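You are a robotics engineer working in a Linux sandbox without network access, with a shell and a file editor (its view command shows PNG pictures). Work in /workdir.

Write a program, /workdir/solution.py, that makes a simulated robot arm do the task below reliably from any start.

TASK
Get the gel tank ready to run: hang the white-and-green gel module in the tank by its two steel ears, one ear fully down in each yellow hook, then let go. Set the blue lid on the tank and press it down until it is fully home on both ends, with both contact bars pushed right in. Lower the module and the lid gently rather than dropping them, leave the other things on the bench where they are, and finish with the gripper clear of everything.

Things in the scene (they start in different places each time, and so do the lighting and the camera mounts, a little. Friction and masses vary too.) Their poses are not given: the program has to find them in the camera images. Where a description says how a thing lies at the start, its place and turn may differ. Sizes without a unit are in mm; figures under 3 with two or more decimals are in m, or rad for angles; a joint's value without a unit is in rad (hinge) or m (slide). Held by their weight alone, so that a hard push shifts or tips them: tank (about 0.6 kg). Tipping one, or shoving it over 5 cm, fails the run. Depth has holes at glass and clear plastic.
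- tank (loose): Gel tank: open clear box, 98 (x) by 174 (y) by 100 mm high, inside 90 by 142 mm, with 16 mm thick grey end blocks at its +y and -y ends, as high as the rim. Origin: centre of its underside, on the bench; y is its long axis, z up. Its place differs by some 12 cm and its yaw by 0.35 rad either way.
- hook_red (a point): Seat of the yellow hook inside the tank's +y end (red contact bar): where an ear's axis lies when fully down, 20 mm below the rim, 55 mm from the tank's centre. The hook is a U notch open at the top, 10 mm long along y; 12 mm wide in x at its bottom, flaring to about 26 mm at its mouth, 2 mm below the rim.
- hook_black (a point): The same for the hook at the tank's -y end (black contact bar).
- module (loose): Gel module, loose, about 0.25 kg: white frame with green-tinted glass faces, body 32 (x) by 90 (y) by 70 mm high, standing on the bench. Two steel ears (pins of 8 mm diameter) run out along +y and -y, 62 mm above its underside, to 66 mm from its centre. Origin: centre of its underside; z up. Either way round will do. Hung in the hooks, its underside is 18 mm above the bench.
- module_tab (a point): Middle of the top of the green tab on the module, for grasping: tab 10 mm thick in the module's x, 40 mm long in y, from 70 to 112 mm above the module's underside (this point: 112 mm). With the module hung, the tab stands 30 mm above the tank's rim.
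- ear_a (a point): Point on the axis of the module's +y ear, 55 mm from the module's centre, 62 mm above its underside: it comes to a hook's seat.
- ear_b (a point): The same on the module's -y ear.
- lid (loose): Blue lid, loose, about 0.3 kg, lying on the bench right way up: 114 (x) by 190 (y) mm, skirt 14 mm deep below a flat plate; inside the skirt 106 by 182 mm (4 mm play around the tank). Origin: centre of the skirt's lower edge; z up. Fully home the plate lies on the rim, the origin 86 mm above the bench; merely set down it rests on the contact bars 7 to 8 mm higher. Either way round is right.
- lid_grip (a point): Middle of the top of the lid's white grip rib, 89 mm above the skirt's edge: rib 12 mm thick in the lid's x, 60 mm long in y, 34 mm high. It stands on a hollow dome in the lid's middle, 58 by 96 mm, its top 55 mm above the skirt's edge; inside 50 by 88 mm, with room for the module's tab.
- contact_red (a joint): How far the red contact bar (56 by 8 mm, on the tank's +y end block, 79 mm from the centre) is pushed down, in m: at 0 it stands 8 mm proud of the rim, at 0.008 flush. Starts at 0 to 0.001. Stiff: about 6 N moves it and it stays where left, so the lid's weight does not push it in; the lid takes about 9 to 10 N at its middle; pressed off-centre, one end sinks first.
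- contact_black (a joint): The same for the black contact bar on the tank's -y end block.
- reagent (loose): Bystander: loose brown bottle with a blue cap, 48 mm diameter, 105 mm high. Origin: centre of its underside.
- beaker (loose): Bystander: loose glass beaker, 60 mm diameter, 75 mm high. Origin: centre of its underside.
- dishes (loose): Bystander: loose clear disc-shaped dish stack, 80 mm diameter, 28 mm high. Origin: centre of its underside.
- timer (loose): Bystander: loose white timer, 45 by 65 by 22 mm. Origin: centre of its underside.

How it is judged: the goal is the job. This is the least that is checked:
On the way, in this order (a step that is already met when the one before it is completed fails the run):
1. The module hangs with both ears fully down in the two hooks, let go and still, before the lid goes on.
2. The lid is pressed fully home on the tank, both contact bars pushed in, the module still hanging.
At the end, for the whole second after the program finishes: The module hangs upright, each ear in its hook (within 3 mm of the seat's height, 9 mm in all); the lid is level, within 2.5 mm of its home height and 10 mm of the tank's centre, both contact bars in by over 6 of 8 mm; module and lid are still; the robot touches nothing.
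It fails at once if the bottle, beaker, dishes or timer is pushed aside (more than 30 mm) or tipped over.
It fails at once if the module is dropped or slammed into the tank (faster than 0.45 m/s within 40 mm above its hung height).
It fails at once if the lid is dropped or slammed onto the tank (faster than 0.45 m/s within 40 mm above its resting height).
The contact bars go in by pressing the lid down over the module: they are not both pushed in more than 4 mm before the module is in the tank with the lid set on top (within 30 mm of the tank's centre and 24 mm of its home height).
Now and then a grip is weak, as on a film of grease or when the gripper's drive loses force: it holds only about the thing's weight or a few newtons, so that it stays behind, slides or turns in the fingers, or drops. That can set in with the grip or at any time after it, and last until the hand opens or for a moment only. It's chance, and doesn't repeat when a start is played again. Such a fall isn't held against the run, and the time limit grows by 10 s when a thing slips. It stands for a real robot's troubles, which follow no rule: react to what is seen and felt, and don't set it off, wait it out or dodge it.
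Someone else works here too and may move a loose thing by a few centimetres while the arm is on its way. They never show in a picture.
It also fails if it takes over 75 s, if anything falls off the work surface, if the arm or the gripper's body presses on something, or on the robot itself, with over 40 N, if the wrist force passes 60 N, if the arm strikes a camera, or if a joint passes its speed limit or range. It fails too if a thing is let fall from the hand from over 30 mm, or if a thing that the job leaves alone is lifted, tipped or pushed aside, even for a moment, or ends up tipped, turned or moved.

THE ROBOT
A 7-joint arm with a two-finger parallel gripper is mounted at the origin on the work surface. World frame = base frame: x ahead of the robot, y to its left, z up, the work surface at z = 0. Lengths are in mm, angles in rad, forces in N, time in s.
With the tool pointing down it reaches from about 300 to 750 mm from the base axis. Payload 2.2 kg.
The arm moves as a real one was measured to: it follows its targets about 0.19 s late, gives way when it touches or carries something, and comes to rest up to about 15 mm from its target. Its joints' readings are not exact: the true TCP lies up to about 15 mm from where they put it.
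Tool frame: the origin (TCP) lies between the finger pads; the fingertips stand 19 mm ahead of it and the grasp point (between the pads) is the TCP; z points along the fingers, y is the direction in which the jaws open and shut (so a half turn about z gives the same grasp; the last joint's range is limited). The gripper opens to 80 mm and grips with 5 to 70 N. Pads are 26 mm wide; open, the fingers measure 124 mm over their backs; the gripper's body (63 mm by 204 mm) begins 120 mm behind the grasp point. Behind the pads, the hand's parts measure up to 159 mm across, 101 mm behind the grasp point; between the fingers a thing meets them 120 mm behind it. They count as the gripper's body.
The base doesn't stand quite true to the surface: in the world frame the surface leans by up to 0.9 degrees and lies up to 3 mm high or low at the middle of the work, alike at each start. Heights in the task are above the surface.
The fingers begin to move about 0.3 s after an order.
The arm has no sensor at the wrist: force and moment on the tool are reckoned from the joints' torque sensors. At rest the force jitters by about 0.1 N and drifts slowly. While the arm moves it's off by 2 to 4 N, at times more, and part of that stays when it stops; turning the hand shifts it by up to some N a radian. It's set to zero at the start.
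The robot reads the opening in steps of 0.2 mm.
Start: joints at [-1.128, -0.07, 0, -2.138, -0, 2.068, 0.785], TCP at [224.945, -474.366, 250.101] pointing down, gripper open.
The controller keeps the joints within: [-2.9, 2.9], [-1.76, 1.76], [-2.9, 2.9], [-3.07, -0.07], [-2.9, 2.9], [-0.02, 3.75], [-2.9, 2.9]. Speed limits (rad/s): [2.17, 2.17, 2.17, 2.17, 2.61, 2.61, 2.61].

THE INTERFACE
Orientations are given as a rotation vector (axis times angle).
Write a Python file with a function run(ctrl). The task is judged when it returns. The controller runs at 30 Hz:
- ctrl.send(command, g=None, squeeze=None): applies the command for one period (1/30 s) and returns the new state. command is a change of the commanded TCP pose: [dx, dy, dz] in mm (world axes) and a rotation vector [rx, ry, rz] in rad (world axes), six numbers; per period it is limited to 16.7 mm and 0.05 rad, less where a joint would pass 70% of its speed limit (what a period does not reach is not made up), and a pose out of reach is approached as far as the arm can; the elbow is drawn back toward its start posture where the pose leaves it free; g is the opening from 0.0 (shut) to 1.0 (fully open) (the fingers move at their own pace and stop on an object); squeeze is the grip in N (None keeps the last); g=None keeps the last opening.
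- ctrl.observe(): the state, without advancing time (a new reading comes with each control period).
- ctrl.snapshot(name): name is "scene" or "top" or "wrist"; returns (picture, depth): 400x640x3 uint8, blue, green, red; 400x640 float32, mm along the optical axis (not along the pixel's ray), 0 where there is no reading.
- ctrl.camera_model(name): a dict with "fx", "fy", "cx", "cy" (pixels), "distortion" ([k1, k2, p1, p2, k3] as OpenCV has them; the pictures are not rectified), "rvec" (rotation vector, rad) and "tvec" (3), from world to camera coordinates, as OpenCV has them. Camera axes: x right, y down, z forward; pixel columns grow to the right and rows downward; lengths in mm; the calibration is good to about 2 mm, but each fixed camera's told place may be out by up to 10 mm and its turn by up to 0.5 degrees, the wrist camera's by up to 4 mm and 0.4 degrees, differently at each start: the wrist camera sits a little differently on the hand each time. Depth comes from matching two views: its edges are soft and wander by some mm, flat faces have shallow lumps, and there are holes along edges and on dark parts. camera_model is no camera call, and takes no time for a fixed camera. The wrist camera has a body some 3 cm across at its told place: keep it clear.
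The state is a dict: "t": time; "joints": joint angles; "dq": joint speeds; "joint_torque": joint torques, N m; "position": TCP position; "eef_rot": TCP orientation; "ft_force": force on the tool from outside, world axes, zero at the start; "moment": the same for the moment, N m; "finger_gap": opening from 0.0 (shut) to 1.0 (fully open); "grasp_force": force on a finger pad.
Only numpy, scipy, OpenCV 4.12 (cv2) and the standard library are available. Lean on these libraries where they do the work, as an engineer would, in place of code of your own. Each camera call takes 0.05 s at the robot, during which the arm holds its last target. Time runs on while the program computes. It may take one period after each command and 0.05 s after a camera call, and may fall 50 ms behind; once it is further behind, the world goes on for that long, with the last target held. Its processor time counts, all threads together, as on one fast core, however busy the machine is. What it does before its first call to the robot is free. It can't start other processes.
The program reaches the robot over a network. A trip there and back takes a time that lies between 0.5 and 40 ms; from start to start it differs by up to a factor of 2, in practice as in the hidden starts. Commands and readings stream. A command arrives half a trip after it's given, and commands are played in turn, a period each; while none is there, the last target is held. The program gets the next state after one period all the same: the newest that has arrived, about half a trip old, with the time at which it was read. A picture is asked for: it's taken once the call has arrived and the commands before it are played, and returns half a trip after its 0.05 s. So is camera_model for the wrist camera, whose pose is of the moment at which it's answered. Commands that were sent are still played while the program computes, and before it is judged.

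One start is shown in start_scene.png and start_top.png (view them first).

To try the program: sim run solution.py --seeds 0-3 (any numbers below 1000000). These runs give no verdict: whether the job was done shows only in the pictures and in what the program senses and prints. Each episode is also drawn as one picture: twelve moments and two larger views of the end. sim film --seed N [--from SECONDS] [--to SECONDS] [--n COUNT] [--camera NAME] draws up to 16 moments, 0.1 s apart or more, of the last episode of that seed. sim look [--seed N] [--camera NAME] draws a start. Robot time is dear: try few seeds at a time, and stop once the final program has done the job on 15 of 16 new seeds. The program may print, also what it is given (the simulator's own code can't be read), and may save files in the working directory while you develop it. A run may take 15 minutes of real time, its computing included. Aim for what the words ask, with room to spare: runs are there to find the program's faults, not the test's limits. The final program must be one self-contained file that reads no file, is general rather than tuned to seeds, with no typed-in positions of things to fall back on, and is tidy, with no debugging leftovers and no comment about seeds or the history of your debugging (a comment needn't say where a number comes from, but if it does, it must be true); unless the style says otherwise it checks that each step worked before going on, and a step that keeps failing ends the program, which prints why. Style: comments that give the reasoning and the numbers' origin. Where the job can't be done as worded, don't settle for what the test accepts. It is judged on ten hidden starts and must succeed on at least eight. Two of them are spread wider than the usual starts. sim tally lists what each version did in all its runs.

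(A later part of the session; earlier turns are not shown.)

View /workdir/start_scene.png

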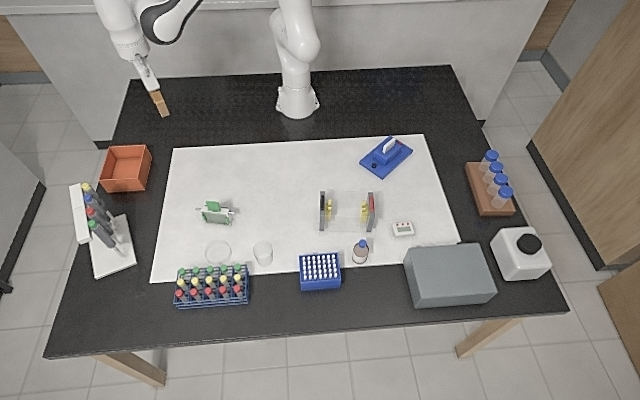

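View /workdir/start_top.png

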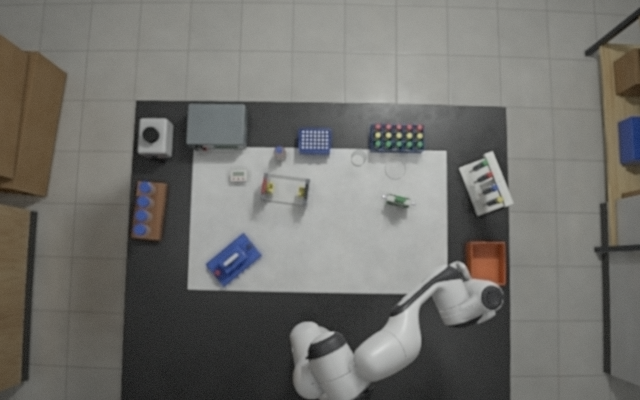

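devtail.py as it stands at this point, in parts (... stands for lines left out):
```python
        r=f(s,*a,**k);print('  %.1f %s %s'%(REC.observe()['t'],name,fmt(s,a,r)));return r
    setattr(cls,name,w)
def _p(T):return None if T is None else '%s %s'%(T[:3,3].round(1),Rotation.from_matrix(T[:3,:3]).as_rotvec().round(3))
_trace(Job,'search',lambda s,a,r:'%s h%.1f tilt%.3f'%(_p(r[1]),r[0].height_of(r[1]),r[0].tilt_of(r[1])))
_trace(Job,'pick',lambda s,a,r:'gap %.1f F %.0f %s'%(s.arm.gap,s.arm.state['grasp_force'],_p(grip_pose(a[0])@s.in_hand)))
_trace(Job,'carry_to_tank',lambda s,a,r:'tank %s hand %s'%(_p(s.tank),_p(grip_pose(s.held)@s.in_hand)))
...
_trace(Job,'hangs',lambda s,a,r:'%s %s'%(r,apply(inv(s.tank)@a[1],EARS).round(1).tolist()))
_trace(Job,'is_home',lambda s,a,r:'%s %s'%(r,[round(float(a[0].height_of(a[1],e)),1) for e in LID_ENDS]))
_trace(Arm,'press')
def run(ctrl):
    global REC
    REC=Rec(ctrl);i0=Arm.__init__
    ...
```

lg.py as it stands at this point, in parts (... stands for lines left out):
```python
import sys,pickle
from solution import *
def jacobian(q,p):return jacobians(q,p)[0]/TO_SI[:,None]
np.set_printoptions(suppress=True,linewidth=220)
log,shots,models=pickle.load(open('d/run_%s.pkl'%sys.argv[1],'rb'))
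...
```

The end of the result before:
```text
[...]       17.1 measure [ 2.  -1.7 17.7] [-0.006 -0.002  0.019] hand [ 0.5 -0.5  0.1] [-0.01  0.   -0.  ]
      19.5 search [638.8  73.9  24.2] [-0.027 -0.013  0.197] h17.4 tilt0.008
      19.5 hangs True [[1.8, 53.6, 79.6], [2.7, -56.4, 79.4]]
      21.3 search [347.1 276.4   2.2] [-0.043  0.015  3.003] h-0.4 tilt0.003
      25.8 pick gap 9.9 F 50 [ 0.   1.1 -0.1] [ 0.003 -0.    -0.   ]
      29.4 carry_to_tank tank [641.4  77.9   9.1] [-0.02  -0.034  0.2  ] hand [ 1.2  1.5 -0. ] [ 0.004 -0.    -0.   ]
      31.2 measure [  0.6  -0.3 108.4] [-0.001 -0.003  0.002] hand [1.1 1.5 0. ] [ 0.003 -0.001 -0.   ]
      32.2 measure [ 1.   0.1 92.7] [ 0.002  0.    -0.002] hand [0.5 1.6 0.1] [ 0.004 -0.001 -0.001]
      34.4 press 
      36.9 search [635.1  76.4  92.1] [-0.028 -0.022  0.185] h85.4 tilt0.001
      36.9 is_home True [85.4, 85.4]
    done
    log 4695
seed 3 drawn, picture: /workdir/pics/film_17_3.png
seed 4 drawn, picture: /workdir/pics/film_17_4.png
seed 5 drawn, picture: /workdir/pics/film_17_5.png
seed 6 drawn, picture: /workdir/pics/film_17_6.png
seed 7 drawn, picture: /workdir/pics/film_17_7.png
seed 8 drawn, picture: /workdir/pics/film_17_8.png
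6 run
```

```bash
cd /workdir; python3 lg.py 5593 32.4 36 3 | cut -c1-75,150-; python3 - <<'E'
from rp import *
r=Run('9983');print(r.n);r=Run('5593');o=[]
for t in(29.4,31.5,32.4):
    v=r.view(t);tank=v.standing([539.3,21.3,8],.054);lid=v.follow(LID,v.tool@inv(grip_pose(LID)),PINCHED);f=v.find_tank(tank,[(LID,lid)]);o.append(draw(v,[(TANK,f)]))
cv2.imwrite('a.png',np.vstack(o))
import pickle
class R2(Run):
    def __init__(s):
        Run.__init__(s,'9983');s.shots=[pickle.load(open('d/9983/%d.pkl'%i,'rb')) for i in range(30,36)]
r=R2();o=[]
for t in(44.5,45.7,47.3):
    v=r.view(t);bl=blobs(v.colour['blue'],v.cloud,1200,1);print(v.t,[(len(b),np.median(b,0)) for b in bl])
    T=pose([681.7,-94.5,58.6],[0.528,0.092,0.346]);P=v.points(v.colour['blue'],T[:3,3],130);T=fit(LID,thinned(P,500),T,FREE,(12,4,2));g=LID.gap(T,P)
    print(np.mean(abs(g)<2),np.mean(abs(g)<6),v.seen_through(LID,T),v.find_lid(T[:3,3]) is not None);o.append(draw(v,[(LID,T)]))
cv2.imwrite('b.png',np.vstack(o))
E
```

View /workdir/a.png

```text
32.51  534.0   25.2  181.1 |   0.1  -0.2   0.3   -3   -1   -0 | qe   -1    .5  -3.4 g 9.9 50
32.61  534.0   25.2  178.4 |   0.1  -0.8   3.0   -3   -1   -1 | qe   -0    .9  -3.6 g 9.9 50
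32.71  534.0   25.2  175.2 |   0.2  -0.6   6.2   -3   -2   -1 | qe   -1    .3  -2.3 g 9.9 50
32.81  534.0   25.2  174.4 |   0.3  -0.3   7.0   -3   -2   -0 | qe   -1   1.3  -0.1 g 9.9 50
32.91  534.0   25.2  174.4 |   0.4  -0.4   7.0   -3   -2   -0 | qe   -1   1.4   0.6 g 9.9 50
33.01  534.0   25.2  174.4 |   0.3  -0.4   6.9   -3   -2   -0 | qe   -1   1.7   2.5 g 9.9 50
33.11  534.0   25.2  174.4 |   0.3  -0.4   6.8   -3   -2   -0 | qe   -1   1.5   5.5 g 9.9 50
33.21  534.0   25.2  174.4 |   0.3  -0.4   6.8   -2   -1   -0 | qe   -1   1.7   7.2 g 9.9 50
33.31  534.0   25.2  174.4 |   0.2  -0.4   6.2   -1   -1   -0 | qe   -0    .7   7.6 g 9.9 50
33.41  534.0   25.2  174.4 |  -0.0  -0.5   4.5   -0    1   -0 | qe    0    .8   7.8 g 9.9 50
33.51  534.0   25.2  174.4 |   0.2  -0.3   2.3   -0    3    0 | qe    0    .2   7.7 g 9.9 50
33.61  534.0   25.2  174.4 |   0.1  -0.5  -0.8    3    2    1 | qe    2   -.3  14.3 g 9.9 50
33.71  534.0   25.2  174.4 |   0.0  -0.4  -1.0    4    1    1 | qe    2   -.5  12.5 g 9.9 50
33.81  534.0   25.2  174.4 |   0.0  -0.3  -1.1    3    1    2 | qe    1   -.6  15.9 g 9.9 50
33.91  534.0   25.2  174.4 |   0.0  -0.3  -1.1    3    1    1 | qe    1   -.7  16.0 g 9.9 50
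34.01  534.0   25.2  174.4 |  -0.0  -0.3  -1.1    2    1    1 | qe    1   -.7  17.1 g 9.9 50
34.11  534.0   25.2  174.4 |  -0.0  -0.3  -1.1    2    1    1 | qe    1   -.9  17.5 g 9.9 50
34.21  534.0   25.2  174.4 |  -0.0  -0.3  -1.1    2    1    1 | qe    1   -.8  17.8 g 9.9 50
34.31  534.0   25.2  174.4 |  -0.0  -0.3  -1.2    1    1    1 | qe    1   -.8  17.9 g 9.9 50
34.41  534.0   25.2  174.4 |  -0.0  -0.3  -1.1    1    0    1 | qe    1   -.7  18.1 g 9.9 50
34.51  534.0   25.2  174.4 |   0.0  -0.3  -1.1    1    0    0 | qe    1   -.7  15.4 g 9.9 50
34.61  534.0   25.2  174.4 |   0.1  -0.3  -0.9    0   -0    0 | qe    1   -.0   8.4 g 9.9 50
34.71  534.0   25.2  174.4 |   0.2  -0.3  -0.7    0   -1    0 | qe    0   -.6   1.3 g 9.9 50
34.81  534.0   25.2  174.4 |   0.3   0.7  -0.6    0   -1    2 | qe   -0   -.3  -1.8 g 9.9 50
34.91  534.2   26.7  173.8 |  -0.0   0.2   0.0   -0   -0    0 | qe   -0    .7  -2.4 g 9.9 50
35.01  534.2   26.7  173.8 |  -0.1   0.2  -0.0    0    0   -0 | qe   -0    .4  -1.9 g 9.9 50
35.11  534.2   26.7  173.8 |  -0.1   0.3  -0.0    0    0    0 | qe   -0   -.1  -2.2 g 9.9 50
35.21  534.2   26.7  173.8 |  -0.1   0.5   0.0    0   -0    0 | qe   -0   -.0  -2.5 g 9.9 50
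35.31  534.2   26.7  173.8 |  -0.1   0.6   0.0   -0   -0    1 | qe   -1    .4  -1.5 g 15.9 0
35.41  534.2   26.7  173.8 |  -0.1   0.8   0.1   -0   -0    1 | qe   -1    .3  -1.4 g 25.4 0
35.51  534.2   26.7  173.8 |  -0.1   0.9   0.0   -0   -0    1 | qe   -1    .5  -1.4 g 35.2 0
35.61  534.2   26.7  173.8 |  -0.1   0.7   0.0   -0   -0    1 | qe   -1   -.3  -1.1 g 45.3 0
35.71  534.2   26.7  174.4 |  -0.0   0.4  -0.5   -1   -0    0 | qe   -1   -.6  -0.8 g 53.9 0
35.81  534.2   26.7  182.0 |  -0.0   0.1  -8.1   -1   -0   -0 | qe    0  -1.5  -1.0 g 55.8 0
35.91  534.2   26.7  194.0 |  -0.1   0.5 -19.5   -0   -0   -0 | qe    1  -2.4  -1.7 g 56.0 0
24
44.5 [(9514, array([667.18 , -61.875, 112.664], dtype=float32)), (7129, array([772.254,  15.566,  60.599], dtype=float32))]
0.7886666666666666 0.7893333333333333 0.007494646680942184 False
45.6833 [(14943, array([676.996, -69.714, 108.783], dtype=float32)), (6575, array([783.977,   3.593,  58.823], dtype=float32))]
0.8596666666666667 0.861 0.0 False
47.3 [(18972, array([672.239, -77.965, 104.558], dtype=float32)), (7676, array([780.675,   1.433,  56.234], dtype=float32))]
0.8723333333333333 0.8766666666666667 0.0 False
```

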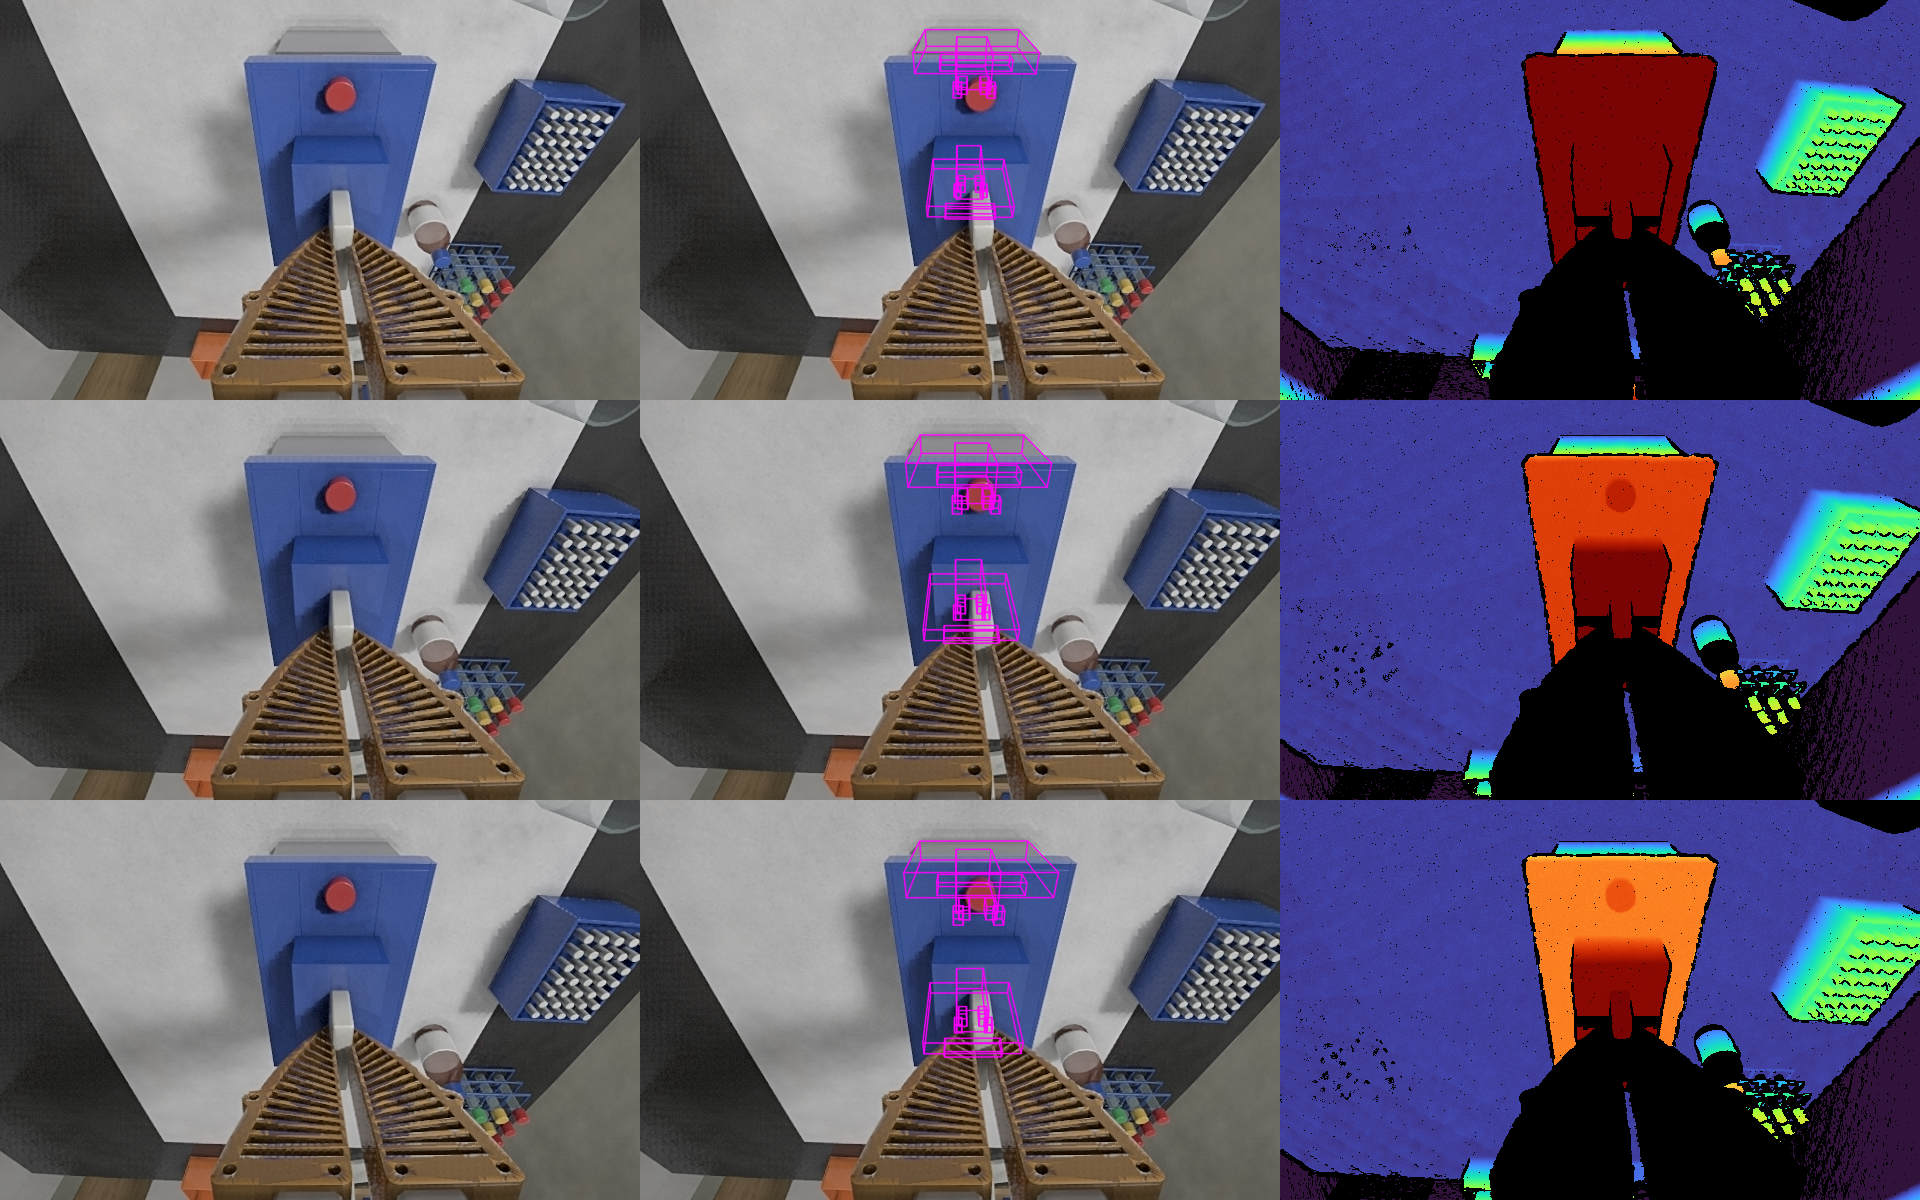

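```bash
cd /workdir; python3 - <<'E'
s=open('p1.py').read()
def rep(a,b):
    global s
    assert a in s,a
    s=s.replace(a,b)
rep('''    def __init__(self, name, rows, grip_height=None, grip_width=None):
        self.name, self.grip_height, self.grip_width = name, grip_height, grip_width
''','''    def __init__(self, name, rows):
        self.name = name
''')
rep('''all three things are symmetric.''','''everything here is symmetric.''')
rep('''# The grip heights leave the fingertips (19 mm past the TCP) 6 to 8 mm above what carries
# the tab or the rib, so that nearly all of it lies between the pads.
''','')
rep('''58, 66)],  # ears
               grip_height=97, grip_width=10)''','''58, 66)])  # ears''')
rep('''0, 28)],            # knobs *
            grip_height=80, grip_width=12)''','''0, 28)])            # knobs *''')
rep('''86, 97)])
''','''86, 97)])
# The upper part of the tank, clear walls and all, as points for the hand to stay away from.
TANK_OUTLINE = np.vstack([TANK.core, list(product((-47, 47), range(-70, 71, 4), range(59, 100, 5)))])


def hand(jaws):
    """The gripper in the tool frame when open by so much, its tapered fingers * in three steps."""
    pad = jaws / 2
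    return Shape("hand", [(-13, 13, pad, pad + 11, 0, 19), (-13, 13, pad, pad + 24, -35, 0),
                          (-13, 13, pad, pad + 40, -120, -35), (-32, 32, -102, 102, -200, -115)])

''')
rep('''PINCHED = np.array([3, 50, 50, 1, 0.003, 0.004])  # flat pads let it only slide and swing
''','''
''')
rep('''

def fit(''','''
def fit(''') if False else None
rep('''        def merit(T):
            on_surface = np.mean(np.abs(shape.gap(T, few)) < 2)
            return on_surface * (1 - 2 * self.seen_through(shape, T))

        best = max((fit(shape, few, guess, leeway, (12, 4)) for guess in guesses), key=merit)
''','''        def merit(T):
            on_surface = np.mean(np.abs(shape.gap(T, few)) < 2)
            return on_surface * (1 - 2 * self.seen_through(shape, T)) * (self.clearance(shape, T) > -8)

        best = max((fit(shape, few, guess, leeway, scales) for guess in guesses), key=merit)
''')
rep("def match(self, shape, points, guesses, leeway):","def match(self, shape, points, guesses, leeway, scales=(12, 4)):")
rep('''        return best if on_surface > 0.7 and self.seen_through(shape, best) < 0.08 else None
''','''        real = self.seen_through(shape, best) < 0.08 and self.clearance(shape, best) > -5
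        return best if on_surface > 0.7 and real else None
''')
rep('''    def tilt_of(self, T):''','''    def clearance(self, shape, T):
        """The height of a shape's lowest corner above the bench."""
        return apply(inv(self.bench) @ T, shape.corners)[:, 2].min()

    def tilt_of(self, T):''')
rep('''        """The tank near its last pose. Any yellow patch may be either of its hooks."""''','''        """The tank near its last pose, from which someone may have moved it by some cm.
        Any yellow patch may be either of its hooks."""''')
rep('''        guesses = [T for T in guesses + [self.standing(centre, yaw)]
                   if np.linalg.norm(T[:2, 3] - centre[:2]) < 90]
''','''        guesses = [T for T in guesses if np.linalg.norm(T[:2, 3] - centre[:2]) < 90]
        steps = [(0, 0)] if guesses else [(0, 0), (25, 0), (-25, 0), (0, 25), (0, -25)]
        guesses += [self.standing(centre, yaw) @ shift(*step) for step in steps]
''')
rep('''            for tips in ([(0, 0)], [(0.5, 0), (-0.5, 0), (0, 0.7), (0, -0.7)]):
                guesses = [plate @ turn(z=spin) @ turn(*tip) @ shift(z=-18)
                           for tip in tips for spin in (0, np.pi / 2)]
                found = self.match(LID, points, guesses, FREE)
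                if found is not None:
''','''            for tips in ([(0, 0)], [(0.5, 0), (-0.5, 0), (0, 0.7), (0, -0.7)]):
                guesses = [top @ turn(z=spin) @ turn(*tip) @ shift(z=-depth) for tip in tips
                           for spin in (0, np.pi / 2) for depth in (18, 55)]  # plate or dome
                found = self.match(LID, points, guesses, FREE, (25, 10, 4))
                if found is not None and explains(LID, found, blob):
''')
rep("            plate = self.standing(middle","            top = self.standing(middle")
rep('''                if found is not None and np.linalg.norm(apply(found, (0, 0, 95)) - tab) < 25:
''','''                if (found is not None and explains(MODULE, found, blob)
                        and np.linalg.norm(apply(found, (0, 0, 95)) - tab) < 25):
''')
rep('''

# ---------------------------------------------------------------------------- seeing
''','''

def explains(shape, T, points):
    """Whether most of some points lie on a shape's surface."""
    return np.mean(np.abs(shape.gap(T, thinned(points, 300))) < 2.5) > 0.7


# ---------------------------------------------------------------------------- seeing
''')
rep('''        on_surface = np.mean(np.abs(shape.gap(best, close)) < 2)
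''','')
rep("return best if on_surface > 0.7 and real else None","return best if real and explains(shape, best, close) else None")
rep("0.0005, 0.0005, 1])\n\n\n\n","0.0005, 0.0005, 1])\n\n\n")
rep('''def heading(T):''','''def same_way_round(T, like):
    """Of a symmetric thing's two poses, the one that is more like another pose."""
    return T if np.trace(T[:2, :3] @ like[:2, :3].T) > 0 and False else T


def heading(T):''')
rep('''    return T if np.trace(T[:2, :3] @ like[:2, :3].T) > 0 and False else T''','''    return T if T[:3, 1] @ like[:3, 1] > 0 else T @ turn(z=np.pi)''')
open('p1.py','w').write(s)
E
cat > p2.py <<'E'


# ---------------------------------------------------------------------------- moving

# Links (a, d, alpha in quarter turns; modified Denavit-Hartenberg) of a Franka arm. With the
# TCP where it is put here, they reproduce the pose that this arm reports for its joints.
LINKS = [(0, 333, 0), (0, 0, -1), (0, 316, 1), (82.5, 0, 1), (-82.5, 384, -1), (0, 0, 1), (88, 0, 1)]
LINK_POSES = [turn(x=alpha * np.pi / 2) @ shift(a, 0, d) for a, d, alpha in LINKS]
TCP = pose((0, 0, 293.3), (0, 0, -np.pi / 4))
FLANGE = (0, 0, -186)  # in the tool frame
JOINT_LOW = np.array([-2.9, -1.76, -2.9, -3.07, -2.9, -0.02, -2.9])
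JOINT_HIGH = np.array([2.9, 1.76, 2.9, -0.07, 2.9, 3.75, 2.9])
JOINT_SPEED = np.array([2.17, 2.17, 2.17, 2.17, 2.61, 2.61, 2.61])

# The arm acts like springs and dampers at its joints and at its flange, with dry friction in
# the joints. The values (SI units) are rounded from such a model that follows logged moves
# to within 1 mm.
JOINT_SPRING = np.array([40, 30, 50, 25, 35, 25, 10])
JOINT_DAMPER = np.array([4, 6, 5, 5, 3, 2, 1])
FLANGE_SPRING = np.repeat([440, 14], 3)
FLANGE_DAMPER = np.repeat([37, 1.6], 3)
FRICTION = np.array([0.5, 1.1, 0.5, 0.8, 0.8, 0.75, 0.34])
DEAD_TIME = 0.11  # s from a command to the first sign of it, in that model
LAG = 7           # periods by which the readings trail the commands: 0.19 s and the network
TO_SI = np.repeat([0.001, 1], 3)
POINT_DOWN = turn(x=np.pi)


def kinematics(joints):
    """The tool's pose, and the Jacobians (SI units) for the TCP and for the flange."""
    T, columns = np.eye(4), []
    for link, q in zip(LINK_POSES, joints):
        c, s = np.cos(q), np.sin(q)
        T = T @ link @ np.array([[c, -s, 0, 0], [s, c, 0, 0], [0, 0, 1, 0], [0, 0, 0, 1]])
        columns.append(np.r_[T[:3, 3], T[:3, 2]])
    origins, axes = np.hsplit(np.array(columns), 2)
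    tool = T @ TCP
    return tool, *(np.hstack([np.cross(axes, point - origins) / 1000, axes]).T
                   for point in (tool[:3, 3], apply(tool, FLANGE)))


def to_polar(T):
    """A tool pose as bearing, radius, height, twist and lean. Straight lines in these numbers
    swing round the base, and never cross the last joint's stop: it stands at about -twist."""
    x, y, z = T[:3, 3]
    bearing, tilt = np.arctan2(y, x), lean(-T[:3, 2])
    twist = wrap(heading(turn(*-tilt) @ T) - bearing - np.pi / 4)
    return np.r_[bearing, np.hypot(x, y), z, twist, tilt[:2]]


def from_polar(numbers):
    bearing, radius, z, twist, *tilt = numbers
    place = radius * np.cos(bearing), radius * np.sin(bearing), z
    return pose(place, (*tilt, 0)) @ turn(z=twist + bearing + np.pi / 4) @ POINT_DOWN


def awkwardness(tool):
    """A cost for choosing among tool poses: upright is best, and the camera to the robot's
    left, where the last joint has room for the tank at any of its places and yaws."""
    *_, twist, lean_x, lean_y = to_polar(tool)
    return abs(twist - np.pi / 4) + 4 * np.hypot(lean_x, lean_y)


class Arm:
    """Makes the TCP as read follow a reference pose. Left alone, it stops up to 15 mm short."""

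    def __init__(self, ctrl):
        self.ctrl = ctrl
        self.command = self.reference = self.read()
        self.recent = deque([self.reference] * LAG, maxlen=LAG)
        self.nudge, self.trim = np.zeros(7), np.zeros(7)  # joint torques, see offset()
        self.load = 0        # upward force that the hand is to exert
        self.opening = 80    # ordered gap between the pads
        self.least_gap = 0   # while a thing is held: the gap below which it is gone
        self.usual_force = self.force

    def read(self):
        self.state = self.ctrl.observe()
        return pose(self.state["position"], self.state["eef_rot"])

    @property
    def force(self):
        return np.asarray(self.state["ft_force"])

    @property
    def gap(self):
        return 80 * self.state["finger_gap"]

    def can_reach(self, target):
        """Whether the joints stay 0.12 rad inside their range on the way to a pose."""
        joints = np.array(self.state["joints"])
        start, end = to_polar(self.reference), to_polar(target)
        for share in (*np.linspace(0, 1, 10)[1:], 1, 1):
            tool, J, _ = kinematics(joints)
            error = difference(from_polar(start + share * (end - start)), tool)
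            joints += np.linalg.pinv(J) @ (error * TO_SI)
            if (joints < JOINT_LOW + 0.12).any() or (joints > JOINT_HIGH - 0.12).any():
                return False
        return size(error)[0] < 3 and joints[3] < -0.7  # the elbow is straight at -0.47

    def offset(self, tool, J, Jf, leaning):
        """How far past the reference to command, so that the arm's springs supply the torques
        that friction, damping and the load take. The gains were tuned on the model above."""
        spring = np.diag(JOINT_SPRING) + Jf.T * FLANGE_SPRING @ Jf
        damper = np.diag(JOINT_DAMPER) + Jf.T * FLANGE_DAMPER @ Jf
        to_joints = np.linalg.pinv(J) * TO_SI
        ahead = difference(self.reference, tool) - DEAD_TIME * J @ self.state["dq"] / TO_SI
        behind = difference(self.recent[0], tool)
        if leaning:
            ahead[2], behind[2] = np.clip(ahead[2], -0.5, 0.5), 0
        # The nudge takes up most of the friction in whichever way a joint still has to go.
        # Being less than the friction, it cannot carry the joint past its goal.
        wanted = 0.9 * FRICTION * np.clip(to_joints @ ahead / 0.0005, -1, 1)
        self.nudge += 0.7 * (wanted - self.nudge)
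        # The trim integrates what is left. In moves the error is mostly lag, so there it fades.
        distance, angle = size(difference(self.reference, self.recent[0]))
        if distance < 8 and angle < 0.03:
            self.trim += 3 * DT * spring @ np.clip(to_joints @ behind, -0.008, 0.008)
        else:
            self.trim *= 0.97
        # Evening out the damping makes all joints lag alike, which keeps a descent straight.
        speeds = to_joints @ difference(self.reference, self.recent[-1]) / DT
        torque = self.nudge + self.trim + (damper - 0.09 * spring) @ speeds + J[2] * self.load
        return J @ np.linalg.solve(spring, torque) / TO_SI

    def step(self, reference=None, leaning=False):
        """One control period. When leaning on something, the height is left to the contact."""
        if reference is not None:
            self.reference = reference
        tool = self.read()
        _, J, Jf = kinematics(self.state["joints"])
        move = difference(displaced(self.reference, self.offset(tool, J, Jf, leaning)), self.command)
        self.recent.append(self.reference)
        # The controller would drop what exceeds its limits; held back here, it is made up later.
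        distance, angle = size(move)
        haste = np.abs(np.linalg.pinv(J) @ (move * TO_SI)) / (0.58 * JOINT_SPEED * DT)
        move /= max(1, distance / 16, angle / 0.048, haste.max())
        self.command = displaced(self.command, move)
        self.state = self.ctrl.send(move, g=self.opening / 80, squeeze=SQUEEZE)

        if self.gap < self.least_gap:
            self.least_gap = 0
            raise BadGrip("the load fell out of the fingers")
        # The force reading drifts by up to 12 N as the hand turns, so a knock is a quick change.
        self.usual_force = self.usual_force + 0.04 * (self.force - self.usual_force)
        if not leaning and np.linalg.norm(self.force - self.usual_force) > 14:
            self.give_way()
            raise StepFailed("the hand bumped into something")

    def give_way(self):
        """Stop pushing: take the present pose as the reference."""
        self.reference = self.read()
        self.recent.extend([self.reference] * LAG)
        self.usual_force = self.force

    def path(self, target, speed):
        """Poses for each period of a move that starts and ends smoothly. The peak speed is
        1.5 times the mean, which keeps it below the controller's 500 mm/s and 1.5 rad/s."""
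        start, end = to_polar(self.reference), to_polar(target)
        span = end - start
        distance = np.linalg.norm([span[0] * max(start[1], end[1]), span[1], span[2]])
        angle = max(np.linalg.norm([span[0] + span[3], *span[4:]]), abs(span[3]), 1.2 * abs(span[0]))
        seconds = max(distance / speed, angle / 0.85, np.sqrt(distance / 250), np.sqrt(angle))
        shares = np.linspace(0, 1, int(seconds / DT) + 3)[1:]
        return (from_polar(start + span * u * u * (3 - 2 * u)) for u in shares)

    def move(self, target, speed=260):
        for reference in self.path(target, speed):
            self.step(reference)

    def rise(self, distance):
        if distance > 3:
            self.move(shift(z=distance) @ self.reference)

    def settle(self, tolerance, seconds=1.2):
        """Wait until the tool is at rest at its reference, or the time is up."""
        before = self.read()
        for _ in range(int(seconds / DT)):
            self.step()
            tool = self.read()
            distance, angle = size(difference(self.reference, tool))
            still = size(difference(tool, before))[0] < 0.3
            if still and distance < tolerance and angle < tolerance / 150:
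                return
            before = tool

    def lower(self, target, speed, limit):
        """Move down, but stop if the upward force grows by limit. True if it did. Limits of
        5 N and more stand clear of the reading's error of 2 to 4 N in motion."""
        start = self.force[2]
        for reference in [*self.path(target, speed), *[target] * LAG]:
            self.step(reference)
            if self.force[2] - start > limit:
                self.give_way()
                return True
        return False

    def press(self, travel, force):
        """Press straight down over some mm of travel until the force has grown by so much."""
        start, held = self.force[2], 0
        for reference in self.path(shift(z=-travel) @ self.reference, 30):
            self.step(reference, leaning=True)
        for _ in range(int(3 / DT)):
            missing = force - (self.force[2] - start)
            self.load = max(self.load - np.clip(0.1 * missing, -0.8, 0.8), -1.6 * force)
            self.step(leaning=True)
            held += missing < 3
            if held * DT > 0.4:
                break
        for load in [*np.linspace(self.load, 0, 10), *[0] * LAG]:
            self.load = load
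            self.step(leaning=True)
        self.give_way()

    def close(self, width):
        """Grip something of a known width. The pads give by about 2 mm."""
        self.opening = 0
        gaps = deque(maxlen=5)
        for period in range(int(2 / DT)):
            self.step()
            gaps.append(self.gap)
            if period * DT > 0.6 and np.ptp(gaps) < 0.3:  # the fingers start 0.3 s late
                break
        if abs(self.gap - width) > 5:
            raise StepFailed(f"the fingers closed to {self.gap:.0f} mm, not {width} mm")
        self.least_gap = max(width - 10, width / 2)

    def open(self, gap):
        self.least_gap, self.load, self.opening = 0, 0, gap
        for _ in range(int(1.5 / DT)):
            if self.gap > gap - 6:
                break
            self.step(leaning=True)


# ---------------------------------------------------------------------------- the job

HUNG, HOME = 18, 86  # heights of the hung module's and the pressed lid's origins
EARS = np.array([(0, 55, 62), (0, -55, 62)])
ENDS = np.array([(0, 79, 0), (0, -79, 0)])  # as far out as the contact bars
TRAVEL = 210         # TCP height: the fingertips pass 60 mm over the tallest thing, the hung tab
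CARRY = {MODULE: 132, LID: 148}  # underside heights: about 20 mm over the bars, and over the tab
WEIGHT = {MODULE: 2.5, LID: 3.0}
SQUEEZE = 50         # enough for friction to pass the press on to the lid's rib
JAWS = 56            # opening round the tab or rib: 22 mm to spare on either side
TRIES = 7

# tool: the tool's pose in the thing's frame; width: of the thing between the pads; jaws: the
# opening on the way in; usual: whether the thing can go to the tank like this.
Grip = namedtuple("Grip", "tool width jaws usual")


def grips(shape):
    """Ways to grip a thing, as groups in order of preference. The usual heights leave the
    fingertips about 7 mm above what carries the tab or rib: most of it is between the pads."""
    def both_ways_round(tool, *rest):
        return [Grip(tool, *rest), Grip(turn(z=np.pi) @ tool, *rest)]

    across = turn(z=np.pi / 2) @ POINT_DOWN
    if shape is LID:
        # From straight above, the lid would hide the tank. Leaning the hand 0.4 rad brings the
        # camera 45 mm out past the lid's end, where it sees the end block under the skirt.
        for jaws in (JAWS, 30):
            yield both_ways_round(shift(z=80) @ turn(x=-0.4) @ across, 12, jaws, True)
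        return
    # The rest are for a module that fell. Beside a wall of the tank: narrower, then higher.
    for height, jaws in ((97, JAWS), (97, 26), (109, 26)):
        yield both_ways_round(shift(z=height) @ across, 10, jaws, True)
    # Tipped toward one ear: the hand leans in the plane of the tab.
    for angle in (0.5, 0.9):
        yield [grip for side in (1, -1)
               for grip in both_ways_round(shift(z=100) @ turn(x=side * angle) @ across, 10, 30, False)]
    # On its face: by the tab's narrow edges. The hand does about half of the quarter turn
    # leaning one way and half leaning the other; 9 mm off the tab's middle it clears the bench.
    for angle in (0.9, 1.15, 0.65):
        yield [grip for spin in (0, np.pi) for grip in both_ways_round(
            shift(9, 0, 98) @ turn(y=angle) @ turn(z=spin) @ POINT_DOWN, 40, 66, False)]


class Job:
    def __init__(self, ctrl):
        self.fixed = [Camera(ctrl, "scene"), Camera(ctrl, "top")]
        self.wrist = Camera(ctrl, "wrist")
        self.arm = Arm(ctrl)
        self.mount = wrist_mount(self.wrist, self.arm.read())
        self.view = None      # the latest wrist picture
        self.tank = None      # the tank's pose when last seen
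        self.last_seen = {}   # shape: the place to look for it first
        self.first_seen = {}  # shape: where it lay at first, a place that has room for it
        self.held = None      # the shape in the hand, and with it:
        self.grip = self.in_hand = self.taken_from = None  # its pose on the tool and before

    def look(self):
        self.view = View(self.wrist, self.mount, self.arm)
        return self.view

    # ---- finding and picking

    def sightings(self, shape):
        """Rough poses of a thing from the fixed cameras, asked only as they are needed."""
        for camera in self.fixed:
            for x, y, yaw in rough_places(camera, shape)[:2]:
                yield pose((x, y, 0), (0, 0, yaw))

    def spot(self, view, shape, near):
        if shape is LID:
            return view.find_lid(near)
        tank = view.find_tank(self.tank)
        if tank is None:
            return view.find_module(near)
        self.tank = tank
        return view.find_module(near, [(TANK, tank)])

    def search(self, shape):
        """The pose of the module or the lid, seen from above with the empty hand."""
        def places():
            if shape in self.last_seen:
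                yield self.last_seen.pop(shape)
            for rough in self.sightings(shape):
                yield rough[:3, 3]

        self.arm.opening = JAWS
        for place in places():
            # Standing 50 mm short of the thing keeps the fingers out of the line of sight.
            bearing, radius = np.arctan2(place[1] - 50, place[0]), np.hypot(place[1] - 50, place[0])
            self.arm.move(from_polar([bearing, np.clip(radius, 330, 720), TRAVEL,
                                      np.pi / 4 - bearing, 0, 0]))
            self.arm.settle(8)
            found = self.spot(self.look(), shape, place)
            if found is not None:
                self.last_seen[shape] = found[:3, 3]
                self.first_seen.setdefault(shape, found)
                return found
        raise StepFailed(f"the {shape.name} is nowhere to be seen")

    def has_room(self, tool, jaws, obstacles):
        """Whether the open hand and its camera fit at a pose. A few stray points do not count."""
        body = hand(jaws)
        hits = body.gap(tool, obstacles) < 1
        hits |= np.linalg.norm(obstacles - (tool @ self.mount)[:3, 3], axis=1) < 35
        return hits.sum() < 4 and self.view.clearance(body, tool) > 1.5

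    def obstacles(self, shape, thing):
        """All that the latest view shows round a thing, and the tank."""
        seen = self.view.points(self.view.height > 8, thing[:3, 3], 330)
        return np.vstack([seen[shape.gap(thing, seen) > 8], apply(self.tank, TANK_OUTLINE)])

    def choose_grip(self, shape, thing):
        obstacles = self.obstacles(shape, thing)
        for group in grips(shape):
            for grip in sorted(group, key=lambda grip: awkwardness(thing @ grip.tool)):
                tool = thing @ grip.tool
                if (-tool[2, 2] > np.cos(1.0) and self.has_room(tool, grip.jaws, obstacles)
                        and self.arm.can_reach(tool)):
                    return grip
        raise StepFailed(f"the hand cannot get at the {shape.name} as it lies")

    def levelled(self, thing):
        """A pose less any slight tilt: the bench shows the level better than a small thing does."""
        view = self.view
        if view.tilt_of(thing) > 0.05:
            return thing
        top = apply(thing, (0, 0, 80))
        return view.standing(top, heading(thing)) @ shift(z=view.height_of(thing))

    def pick(self, shape, thing):
        """Grip a thing. It is measured again from close by, and once more with the fingers
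        round it, as someone may have moved it."""
        arm = self.arm
        thing = self.levelled(thing)
        grip = self.choose_grip(shape, thing)
        arm.opening = grip.jaws
        if not grip.usual:  # turn the hand where there is room for it
            tool = thing @ grip.tool @ shift(z=-55)
            arm.move(shift(z=max(0, TRAVEL - tool[2, 3])) @ tool)
        for short, tolerance in ((55, 6), (0, 2.5)):
            for _ in range(3):
                target = thing @ grip.tool @ shift(z=-short)
                if short:
                    arm.move(target)
                elif arm.lower(target, 90, 7):
                    raise StepFailed(f"the fingers landed on something at the {shape.name}")
                arm.settle(tolerance / 2)
                view = self.look()
                found = view.follow(shape, thing, FREE, without=[(TANK, self.tank)])
                if found is None and short:
                    found = self.spot(view, shape, thing[:3, 3])
                if found is None:
                    raise StepFailed(f"the {shape.name} is no longer where it was")
                thing = self.levelled(same_way_round(found, thing))
                self.last_seen[shape] = thing[:3, 3]
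                distance, angle = size(difference(thing @ grip.tool @ shift(z=-short), view.tool))
                if distance < tolerance and angle < 0.06:
                    break
                if not short and distance > 15:
                    raise StepFailed(f"the {shape.name} has moved")
            else:
                raise StepFailed(f"the hand does not line up with the {shape.name}")
        arm.close(grip.width)
        arm.load = WEIGHT[shape]
        # The flat pads centre the thing and square it up; the rest of its pose stays as seen.
        rest = difference(inv(arm.read()) @ thing @ grip.tool, np.eye(4)) * (1, 0, 1, 0, 1, 0)
        self.held, self.grip, self.taken_from = shape, grip, thing
        self.in_hand = pose(rest[:3], rest[3:]) @ inv(grip.tool)

    # ---- holding

    def check_hold(self, slide=25, swing=0.3):
        """Look, measure the held thing anew and return its pose. It must not have slipped far."""
        shape, view = self.held, self.look()
        expected = view.tool @ self.in_hand
        slipped = [shift(z=-15) @ expected, *(view.tool @ turn(y=a) @ self.in_hand for a in (-.3, .3))]
        jaw_axis = np.abs(self.grip.tool[:3, 1]) > 0.5  # it can only slide across and swing about this
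        leeway = np.r_[np.where(jaw_axis, 3, 50), np.where(jaw_axis, 1, 0.003)]
        thing = view.follow(shape, expected, leeway, slipped, [(TANK, self.tank)])
        if thing is None:
            raise BadGrip(f"the {shape.name} is not seen in the hand")
        before, self.in_hand = self.in_hand, inv(view.tool) @ thing
        distance = size(difference(self.in_hand @ inv(before), np.eye(4)))[0]
        angle = size(difference(self.in_hand, inv(self.grip.tool)))[1]
        if distance > slide or angle > swing:
            raise BadGrip(f"the {shape.name} slipped by {distance:.0f} mm and {angle:.2f} rad")
        return thing

    def lift_off(self):
        """A short lift shows whether the thing comes along, while it has not far to fall."""
        self.arm.rise(18)
        self.arm.settle(4, 0.4)
        self.check_hold(slide=4, swing=0.12)

    def tool_for(self, thing):
        return thing @ inv(self.in_hand)

    def raise_clear(self):
        """Lift the held thing straight up to where it clears everything, as it is and upright."""
        tool, height = self.arm.reference, CARRY[self.held]
        lowest = min(self.view.clearance(self.held, tool @ self.in_hand),
                     self.view.height_of(tool) - inv(self.in_hand)[2, 3])
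        self.arm.rise(height - lowest)

    def let_go(self):
        """Open the hand and take it straight up, out of the way."""
        self.arm.open(self.grip.jaws if self.held else max(self.arm.gap, 30))
        self.held = None
        self.arm.rise(TRAVEL - self.arm.reference[2, 3])

    def set_down(self, thing):
        """Lower the held thing into a pose until it touches, and let go."""
        arm, target = self.arm, self.tool_for(thing)
        if np.linalg.norm((target - arm.reference)[:2, 3]) > 25:
            self.raise_clear()
            arm.move(shift(z=arm.reference[2, 3] - target[2, 3]) @ target, 220)
        if target[2, 3] < arm.reference[2, 3] - 45:
            # The bench's height here is only known once it is seen from close by.
            arm.lower(shift(z=25) @ target, 120, 7)
            arm.settle(3)
            view = self.look()
            target = shift(z=max(0, -view.clearance(self.held, thing))) @ target
            if view.clearance(self.held, thing) < 15:
                target = self.tool_for(shift(z=-view.clearance(self.held, thing)) @ thing)
        arm.lower(shift(z=-2) @ target, 50, 5)
        self.last_seen[self.held] = thing[:3, 3]
        self.let_go()

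    def stand_up(self):
        """Stand a fallen module where it stood at first, to take it again in the usual way."""
        self.raise_clear()
        place = self.first_seen[MODULE]
        obstacles = self.obstacles(MODULE, self.view.tool @ self.in_hand)
        poses = [self.levelled(place) @ turn(z=yaw) for yaw in np.arange(12) * np.pi / 6]
        # The least turn from the present pose is quickest, and easiest on the grip.
        for module in sorted(poses, key=lambda T: size(difference(self.tool_for(T), self.arm.reference))[1]):
            tool = self.tool_for(module)
            if (self.has_room(tool, self.grip.jaws, obstacles) and self.arm.can_reach(tool)
                    and np.sum(MODULE.gap(module, obstacles) < 5) < 4):
                self.arm.move(shift(z=CARRY[MODULE]) @ tool, 220)
                return self.set_down(module)
        raise BadGrip("there is no way to stand the module up from this grip")

    # ---- at the tank

    def over_tank(self, height, back=0):
        """The tool pose that holds the thing square above the tank, or some mm back from there."""
        options = [self.tool_for(self.tank @ turn(z=yaw) @ shift(z=height)) for yaw in (0, np.pi)]
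        tool = min(options, key=lambda T: abs(to_polar(T)[3] - np.pi / 4))
        return shift(*-back * tool[:2, 0]) @ tool

    def measure(self):
        """The held thing's pose in the tank's frame, as one picture shows them both."""
        thing = self.check_hold()
        tank = self.view.find_tank(self.tank, [(self.held, thing)])
        if tank is None:
            return None
        self.tank = tank
        return inv(same_way_round(tank, thing)) @ thing

    def carry_to_tank(self):
        """Bring the held thing over the tank, and find the tank past it."""
        def guesses():
            # A tank that was moved may be hidden under the held thing, or out of the picture.
            for back in (0, 40, -40):
                yield self.tank, back
            for rough in self.sightings(TANK):
                yield rough, 0

        height = CARRY[self.held]
        self.raise_clear()
        for tank, back in guesses():
            self.tank = tank
            self.arm.move(self.over_tank(height, back), 240)
            self.arm.settle(5)
            if self.measure() is not None:
                target = self.over_tank(height)
                if size(difference(target, self.view.tool))[0] > 6:  # sideways first, then down
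                    self.arm.move(target)
                return
        raise StepFailed("the tank is nowhere to be seen")

    def go_down(self, height, speed):
        """Lower the held thing to a height over the tank. Returns how it then lies to the
        tank, and whether it touched on the way."""
        touched = self.arm.lower(self.over_tank(height), speed, 6)
        self.arm.settle(1.0, 0.2 if touched else 1.0)
        relative = self.measure()
        if relative is None:
            raise StepFailed("the tank is no longer in sight")
        return relative, touched

    def line_up(self, height, across, along):
        """Go down to a height and correct until both ends are within so many mm of the tank's."""
        for _ in range(4):
            relative, touched = self.go_down(height, 80)
            error = np.abs(apply(relative, ENDS) - ENDS - (0, 0, height))
            if (error < (across, along, 3)).all():
                return
            if touched or error[:, :2].max() > 12:
                break
        raise StepFailed(f"the {self.held.name} does not line up with the tank")

    def hang_module(self):
        # The body has 5 mm of play between the hooks, and the ears 9 mm in the hooks' mouths.
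        self.line_up(112, 4, 2)  # its underside just above the contact bars
        self.line_up(46, 4, 3)   # its ears just above the mouths
        relative, _ = self.go_down(HUNG - 1.5, 35)
        if apply(relative, EARS)[:, 2].max() > 62 + HUNG + 3:
            raise StepFailed("the ears did not go down into the hooks")

    def hangs(self, module):
        """Whether both ears are in their seats. Of the 3 mm allowed, 1 mm is kept for the fit."""
        ears = apply(inv(self.tank) @ module, EARS)
        return (np.abs(ears[:, 2] - 62 - HUNG).max() < 2 and np.abs(ears[:, 0]).max() < 6
                and abs(ears[:, 1].mean()) < 7 and self.view.tilt_of(module) < 0.1)

    def close_lid(self):
        self.line_up(108, 2, 2)  # the skirt 8 mm above the rim, within half of its 4 mm of play
        relative, _ = self.go_down(HOME + 7, 30)
        # On the bars the skirt's edge is at 93 to 94 mm; caught on the rim it is at 100 mm.
        if apply(relative, ENDS)[:, 2].max() > 97.5:
            raise StepFailed("the skirt stands on the rim")
        self.arm.press(8, 22)  # about twice what the two bars take

    def is_home(self, lid):
        """Whether both ends are down. The plate lies on the bars, so they are then in as far."""
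        on_tank = np.linalg.norm((inv(self.tank) @ lid)[:2, 3]) < 60
        return on_tank and all(abs(self.view.height_of(lid, end) - HOME) < 1.3 for end in ENDS)

    # ---- the whole

    def recover(self, regrip):
        """After a failed step: free the hand, unless it holds the thing well enough to try again."""
        if self.held and self.arm.gap < self.grip.width / 2:
            self.last_seen[self.held] = self.arm.reference[:3, 3]
            self.held = None
        if not self.held:
            self.let_go()
        elif regrip:
            self.set_down(self.taken_from)

    def deliver(self, shape, install, is_installed):
        """Fetch a thing and install it, until a look with the empty hand shows it in place."""
        trouble, failures = None, 0
        for _ in range(TRIES):
            try:
                if trouble:
                    self.recover(isinstance(trouble, BadGrip) or failures % 3 == 0)
                    trouble = None
                if not self.held:
                    thing = self.search(shape)
                    if is_installed(thing):
                        return
                    self.pick(shape, thing)
                    self.lift_off()
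                if not self.grip.usual:
                    self.stand_up()
                    continue
                self.carry_to_tank()
                install()
                self.last_seen[shape] = self.tank[:3, 3]
                self.let_go()
            except StepFailed as why:
                print(f"{self.arm.state['t']:.1f} s, {shape.name}: {why}")
                trouble, failures = why, failures + 1
        self.recover(True)
        raise StepFailed(f"the {shape.name} is not seen in place after {TRIES} tries")

    def run(self):
        self.tank = next(self.sightings(TANK), None)
        if self.tank is None:
            raise StepFailed("neither fixed camera sees the tank")
        self.deliver(MODULE, self.hang_module, self.hangs)
        self.deliver(LID, self.close_lid, self.is_home)


def run(ctrl):
    try:
        Job(ctrl).run()
        print("Done: the module was seen hanging, and the lid is seen home at both ends.")
    except StepFailed as why:
        print(f"Stopped: {why}")
E
sed -i 's/^from collections import deque/from collections import deque, namedtuple/' p1.py
python3 - <<'E'
s=open('p2.py').read()
a=s.index("        if target[2, 3] < arm.reference[2, 3] - 45:");b=s.index("        arm.lower(shift(z=-2) @ target, 50, 5)")
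s=s[:a]+'''        if arm.reference[2, 3] - target[2, 3] > 40:  # quickly while there is nothing to touch
            arm.lower(shift(z=20) @ target, 120, 7)
'''+s[b:]
s=s.replace("arm.lower(shift(z=-2) @ target, 50, 5)","arm.lower(shift(z=-4) @ target, 40, 5)")
s=s.replace("poses = [self.levelled(place) @ turn","poses = [place @ turn").replace("self.first_seen.setdefault(shape, found)","self.first_seen.setdefault(shape, self.levelled(found))")
open('p2.py','w').write(s)
s=open('devtail.py').read()
a=s.index("_trace(Job,'search'");b=s.index('def run(ctrl)')
s=s[:a]+'''_trace(Job,'search',lambda s,a,r:'%s h%.1f tilt%.3f'%(_p(r),s.view.height_of(r),s.view.tilt_of(r)))
_trace(Job,'choose_grip',lambda s,a,r:'%s %s'%(_p(r.tool),r[1:]))
_trace(Job,'pick',lambda s,a,r:'gap %.1f %s'%(s.arm.gap,_p(s.grip.tool@s.in_hand)))
_trace(Job,'measure',lambda s,a,r:'%s hand %s'%(_p(r),_p(s.grip.tool@s.in_hand)))
_trace(Job,'hangs',lambda s,a,r:'%s %s'%(r,apply(inv(s.tank)@a[0],EARS).round(1).tolist()))
_trace(Job,'is_home',lambda s,a,r:'%s %s'%(r,[round(float(s.view.height_of(a[0],e)),1) for e in ENDS]))
_trace(Job,'set_down')
'''+s[b:]
open('devtail.py','w').write(s)
t=open('lg.py').read().replace("jacobians(q,p)[0]","kinematics(q)[1]");open('lg.py','w').write(t)
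E
sh mk.sh; cat > t2.py <<'E'
from rp import *
import glob
class R2(Run):
    def __init__(s):
        Run.__init__(s,'9983');s.shots=[pickle.load(open('d/9983/%d.pkl'%i,'rb')) for i in range(24,36)]
r=R2()
for t in(32.7,33.9,35.9,44.5,45.7,47.3):
    v=r.view(t);t0=time.time();f=v.find_lid(v.tool[:3,3]);print(t,None if f is None else (f[:3,3],v.tilt_of(f)),time.time()-t0)
for tag in '9983 5621 5593 8508 5497 8800 7546 4695'.split():
    r=Run(tag);sc=[x for x in r.shots if x[0]=='scene'];cam=Camera(C(sc[0][1],r.models['scene']),'scene')
    x,y,yaw=rough_places(cam,TANK)[0];j=Job.__new__(Job);j.tank=pose((x,y,0),(0,0,yaw));j.mount=r.mount
    for sh,s in((MODULE,r.shots[3]),(LID,r.shots[[i for i,x in enumerate(r.shots) if x[0]=='scene'][2]+1])):
        j.view=v=r.view(s[2]['t']);a=Arm.__new__(Arm);a.state=s[2];a.reference=v.tool;j.arm=a
        t0=time.time();T=j.spot(v,sh,v.tool[:3,3]+(0,50,0));t1=time.time();T=j.levelled(T);g=j.choose_grip(sh,T);t2=time.time()
        ob=j.obstacles(sh,T);print(tag,sh.name,g.tool[:3,3],g[1:],to_polar(T@g.tool)[3].round(2),np.sort(hand(g.jaws).gap(T@g.tool,ob))[:5].round(),round(t1-t0,2),round(t2-t1,2))
E
OMP_NUM_THREADS=1 python3 t2.py
```

```text
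32.7 (array([679.991, -97.271,  58.882]), np.float64(0.5704582015941364)) 0.10924196243286133
33.9 (array([680.571, -98.02 ,  56.417]), np.float64(0.5686641999383714)) 0.10845661163330078
35.9 (array([680.219, -95.927,  57.403]), np.float64(0.5688744195819981)) 0.46070337295532227
44.5 (array([681.734, -94.918,  60.439]), np.float64(0.5649736629250905)) 0.10805964469909668
45.7 (array([679.93 , -95.232,  58.568]), np.float64(0.5688133642313442)) 0.10802650451660156
47.3 (array([679.029, -96.988,  56.243]), np.float64(0.5684580384703021)) 0.11765885353088379
9983 module [ 0.  0. 97.] (10, 56, True) 0.24 [53. 53. 53. 54. 54.] 0.16 0.02
9983 lid [ 0.  0. 80.] (12, 56, True) 1.44 [85. 86. 86. 86. 86.] 0.1 0.02
5621 module [ 0.  0. 97.] (10, 56, True) -0.3 [137. 139. 139. 140. 140.] 0.23 0.03
5621 lid [ 0.  0. 80.] (12, 56, True) 0.98 [154. 154. 154. 154. 154.] 0.14 0.03
5593 module [ 0.  0. 97.] (10, 56, True) 0.11 [76. 77. 77. 77. 78.] 0.2 0.03
5593 lid [ 0.  0. 80.] (12, 56, True) 1.69 [117. 119. 122. 122. 124.] 0.1 0.02
8508 module [ 0.  0. 97.] (10, 56, True) 0.02 [113. 114. 114. 114. 114.] 0.75 0.03
8508 lid [ 0.  0. 80.] (12, 56, True) 1.33 [137. 137. 138. 138. 139.] 0.13 0.03
5497 module [ 0.  0. 97.] (10, 56, True) 0.85 [110. 111. 112. 212. 213.] 0.14 0.03
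5497 lid [ 0.  0. 80.] (12, 56, True) -0.4 [56. 56. 58. 58. 58.] 0.14 0.03
8800 module [ 0.  0. 97.] (10, 56, True) 0.91 [96. 96. 97. 97. 97.] 0.13 0.03
8800 lid [ 0.  0. 80.] (12, 56, True) 0.72 [172. 172. 172. 173. 173.] 0.14 0.03
7546 module [ 0.  0. 97.] (10, 56, True) 0.82 [81. 82. 82. 82. 82.] 0.22 0.03
7546 lid [ 0.  0. 80.] (12, 56, True) 1.22 [166. 167. 167. 167. 168.] 0.14 0.03
4695 module [ 0.  0. 97.] (10, 56, True) 0.95 [132. 133. 133. 133. 134.] 0.14 0.03
4695 lid [ 0.  0. 80.] (12, 56, True) -0.04 [197. 197. 198. 198. 199.] 0.14 0.03
```

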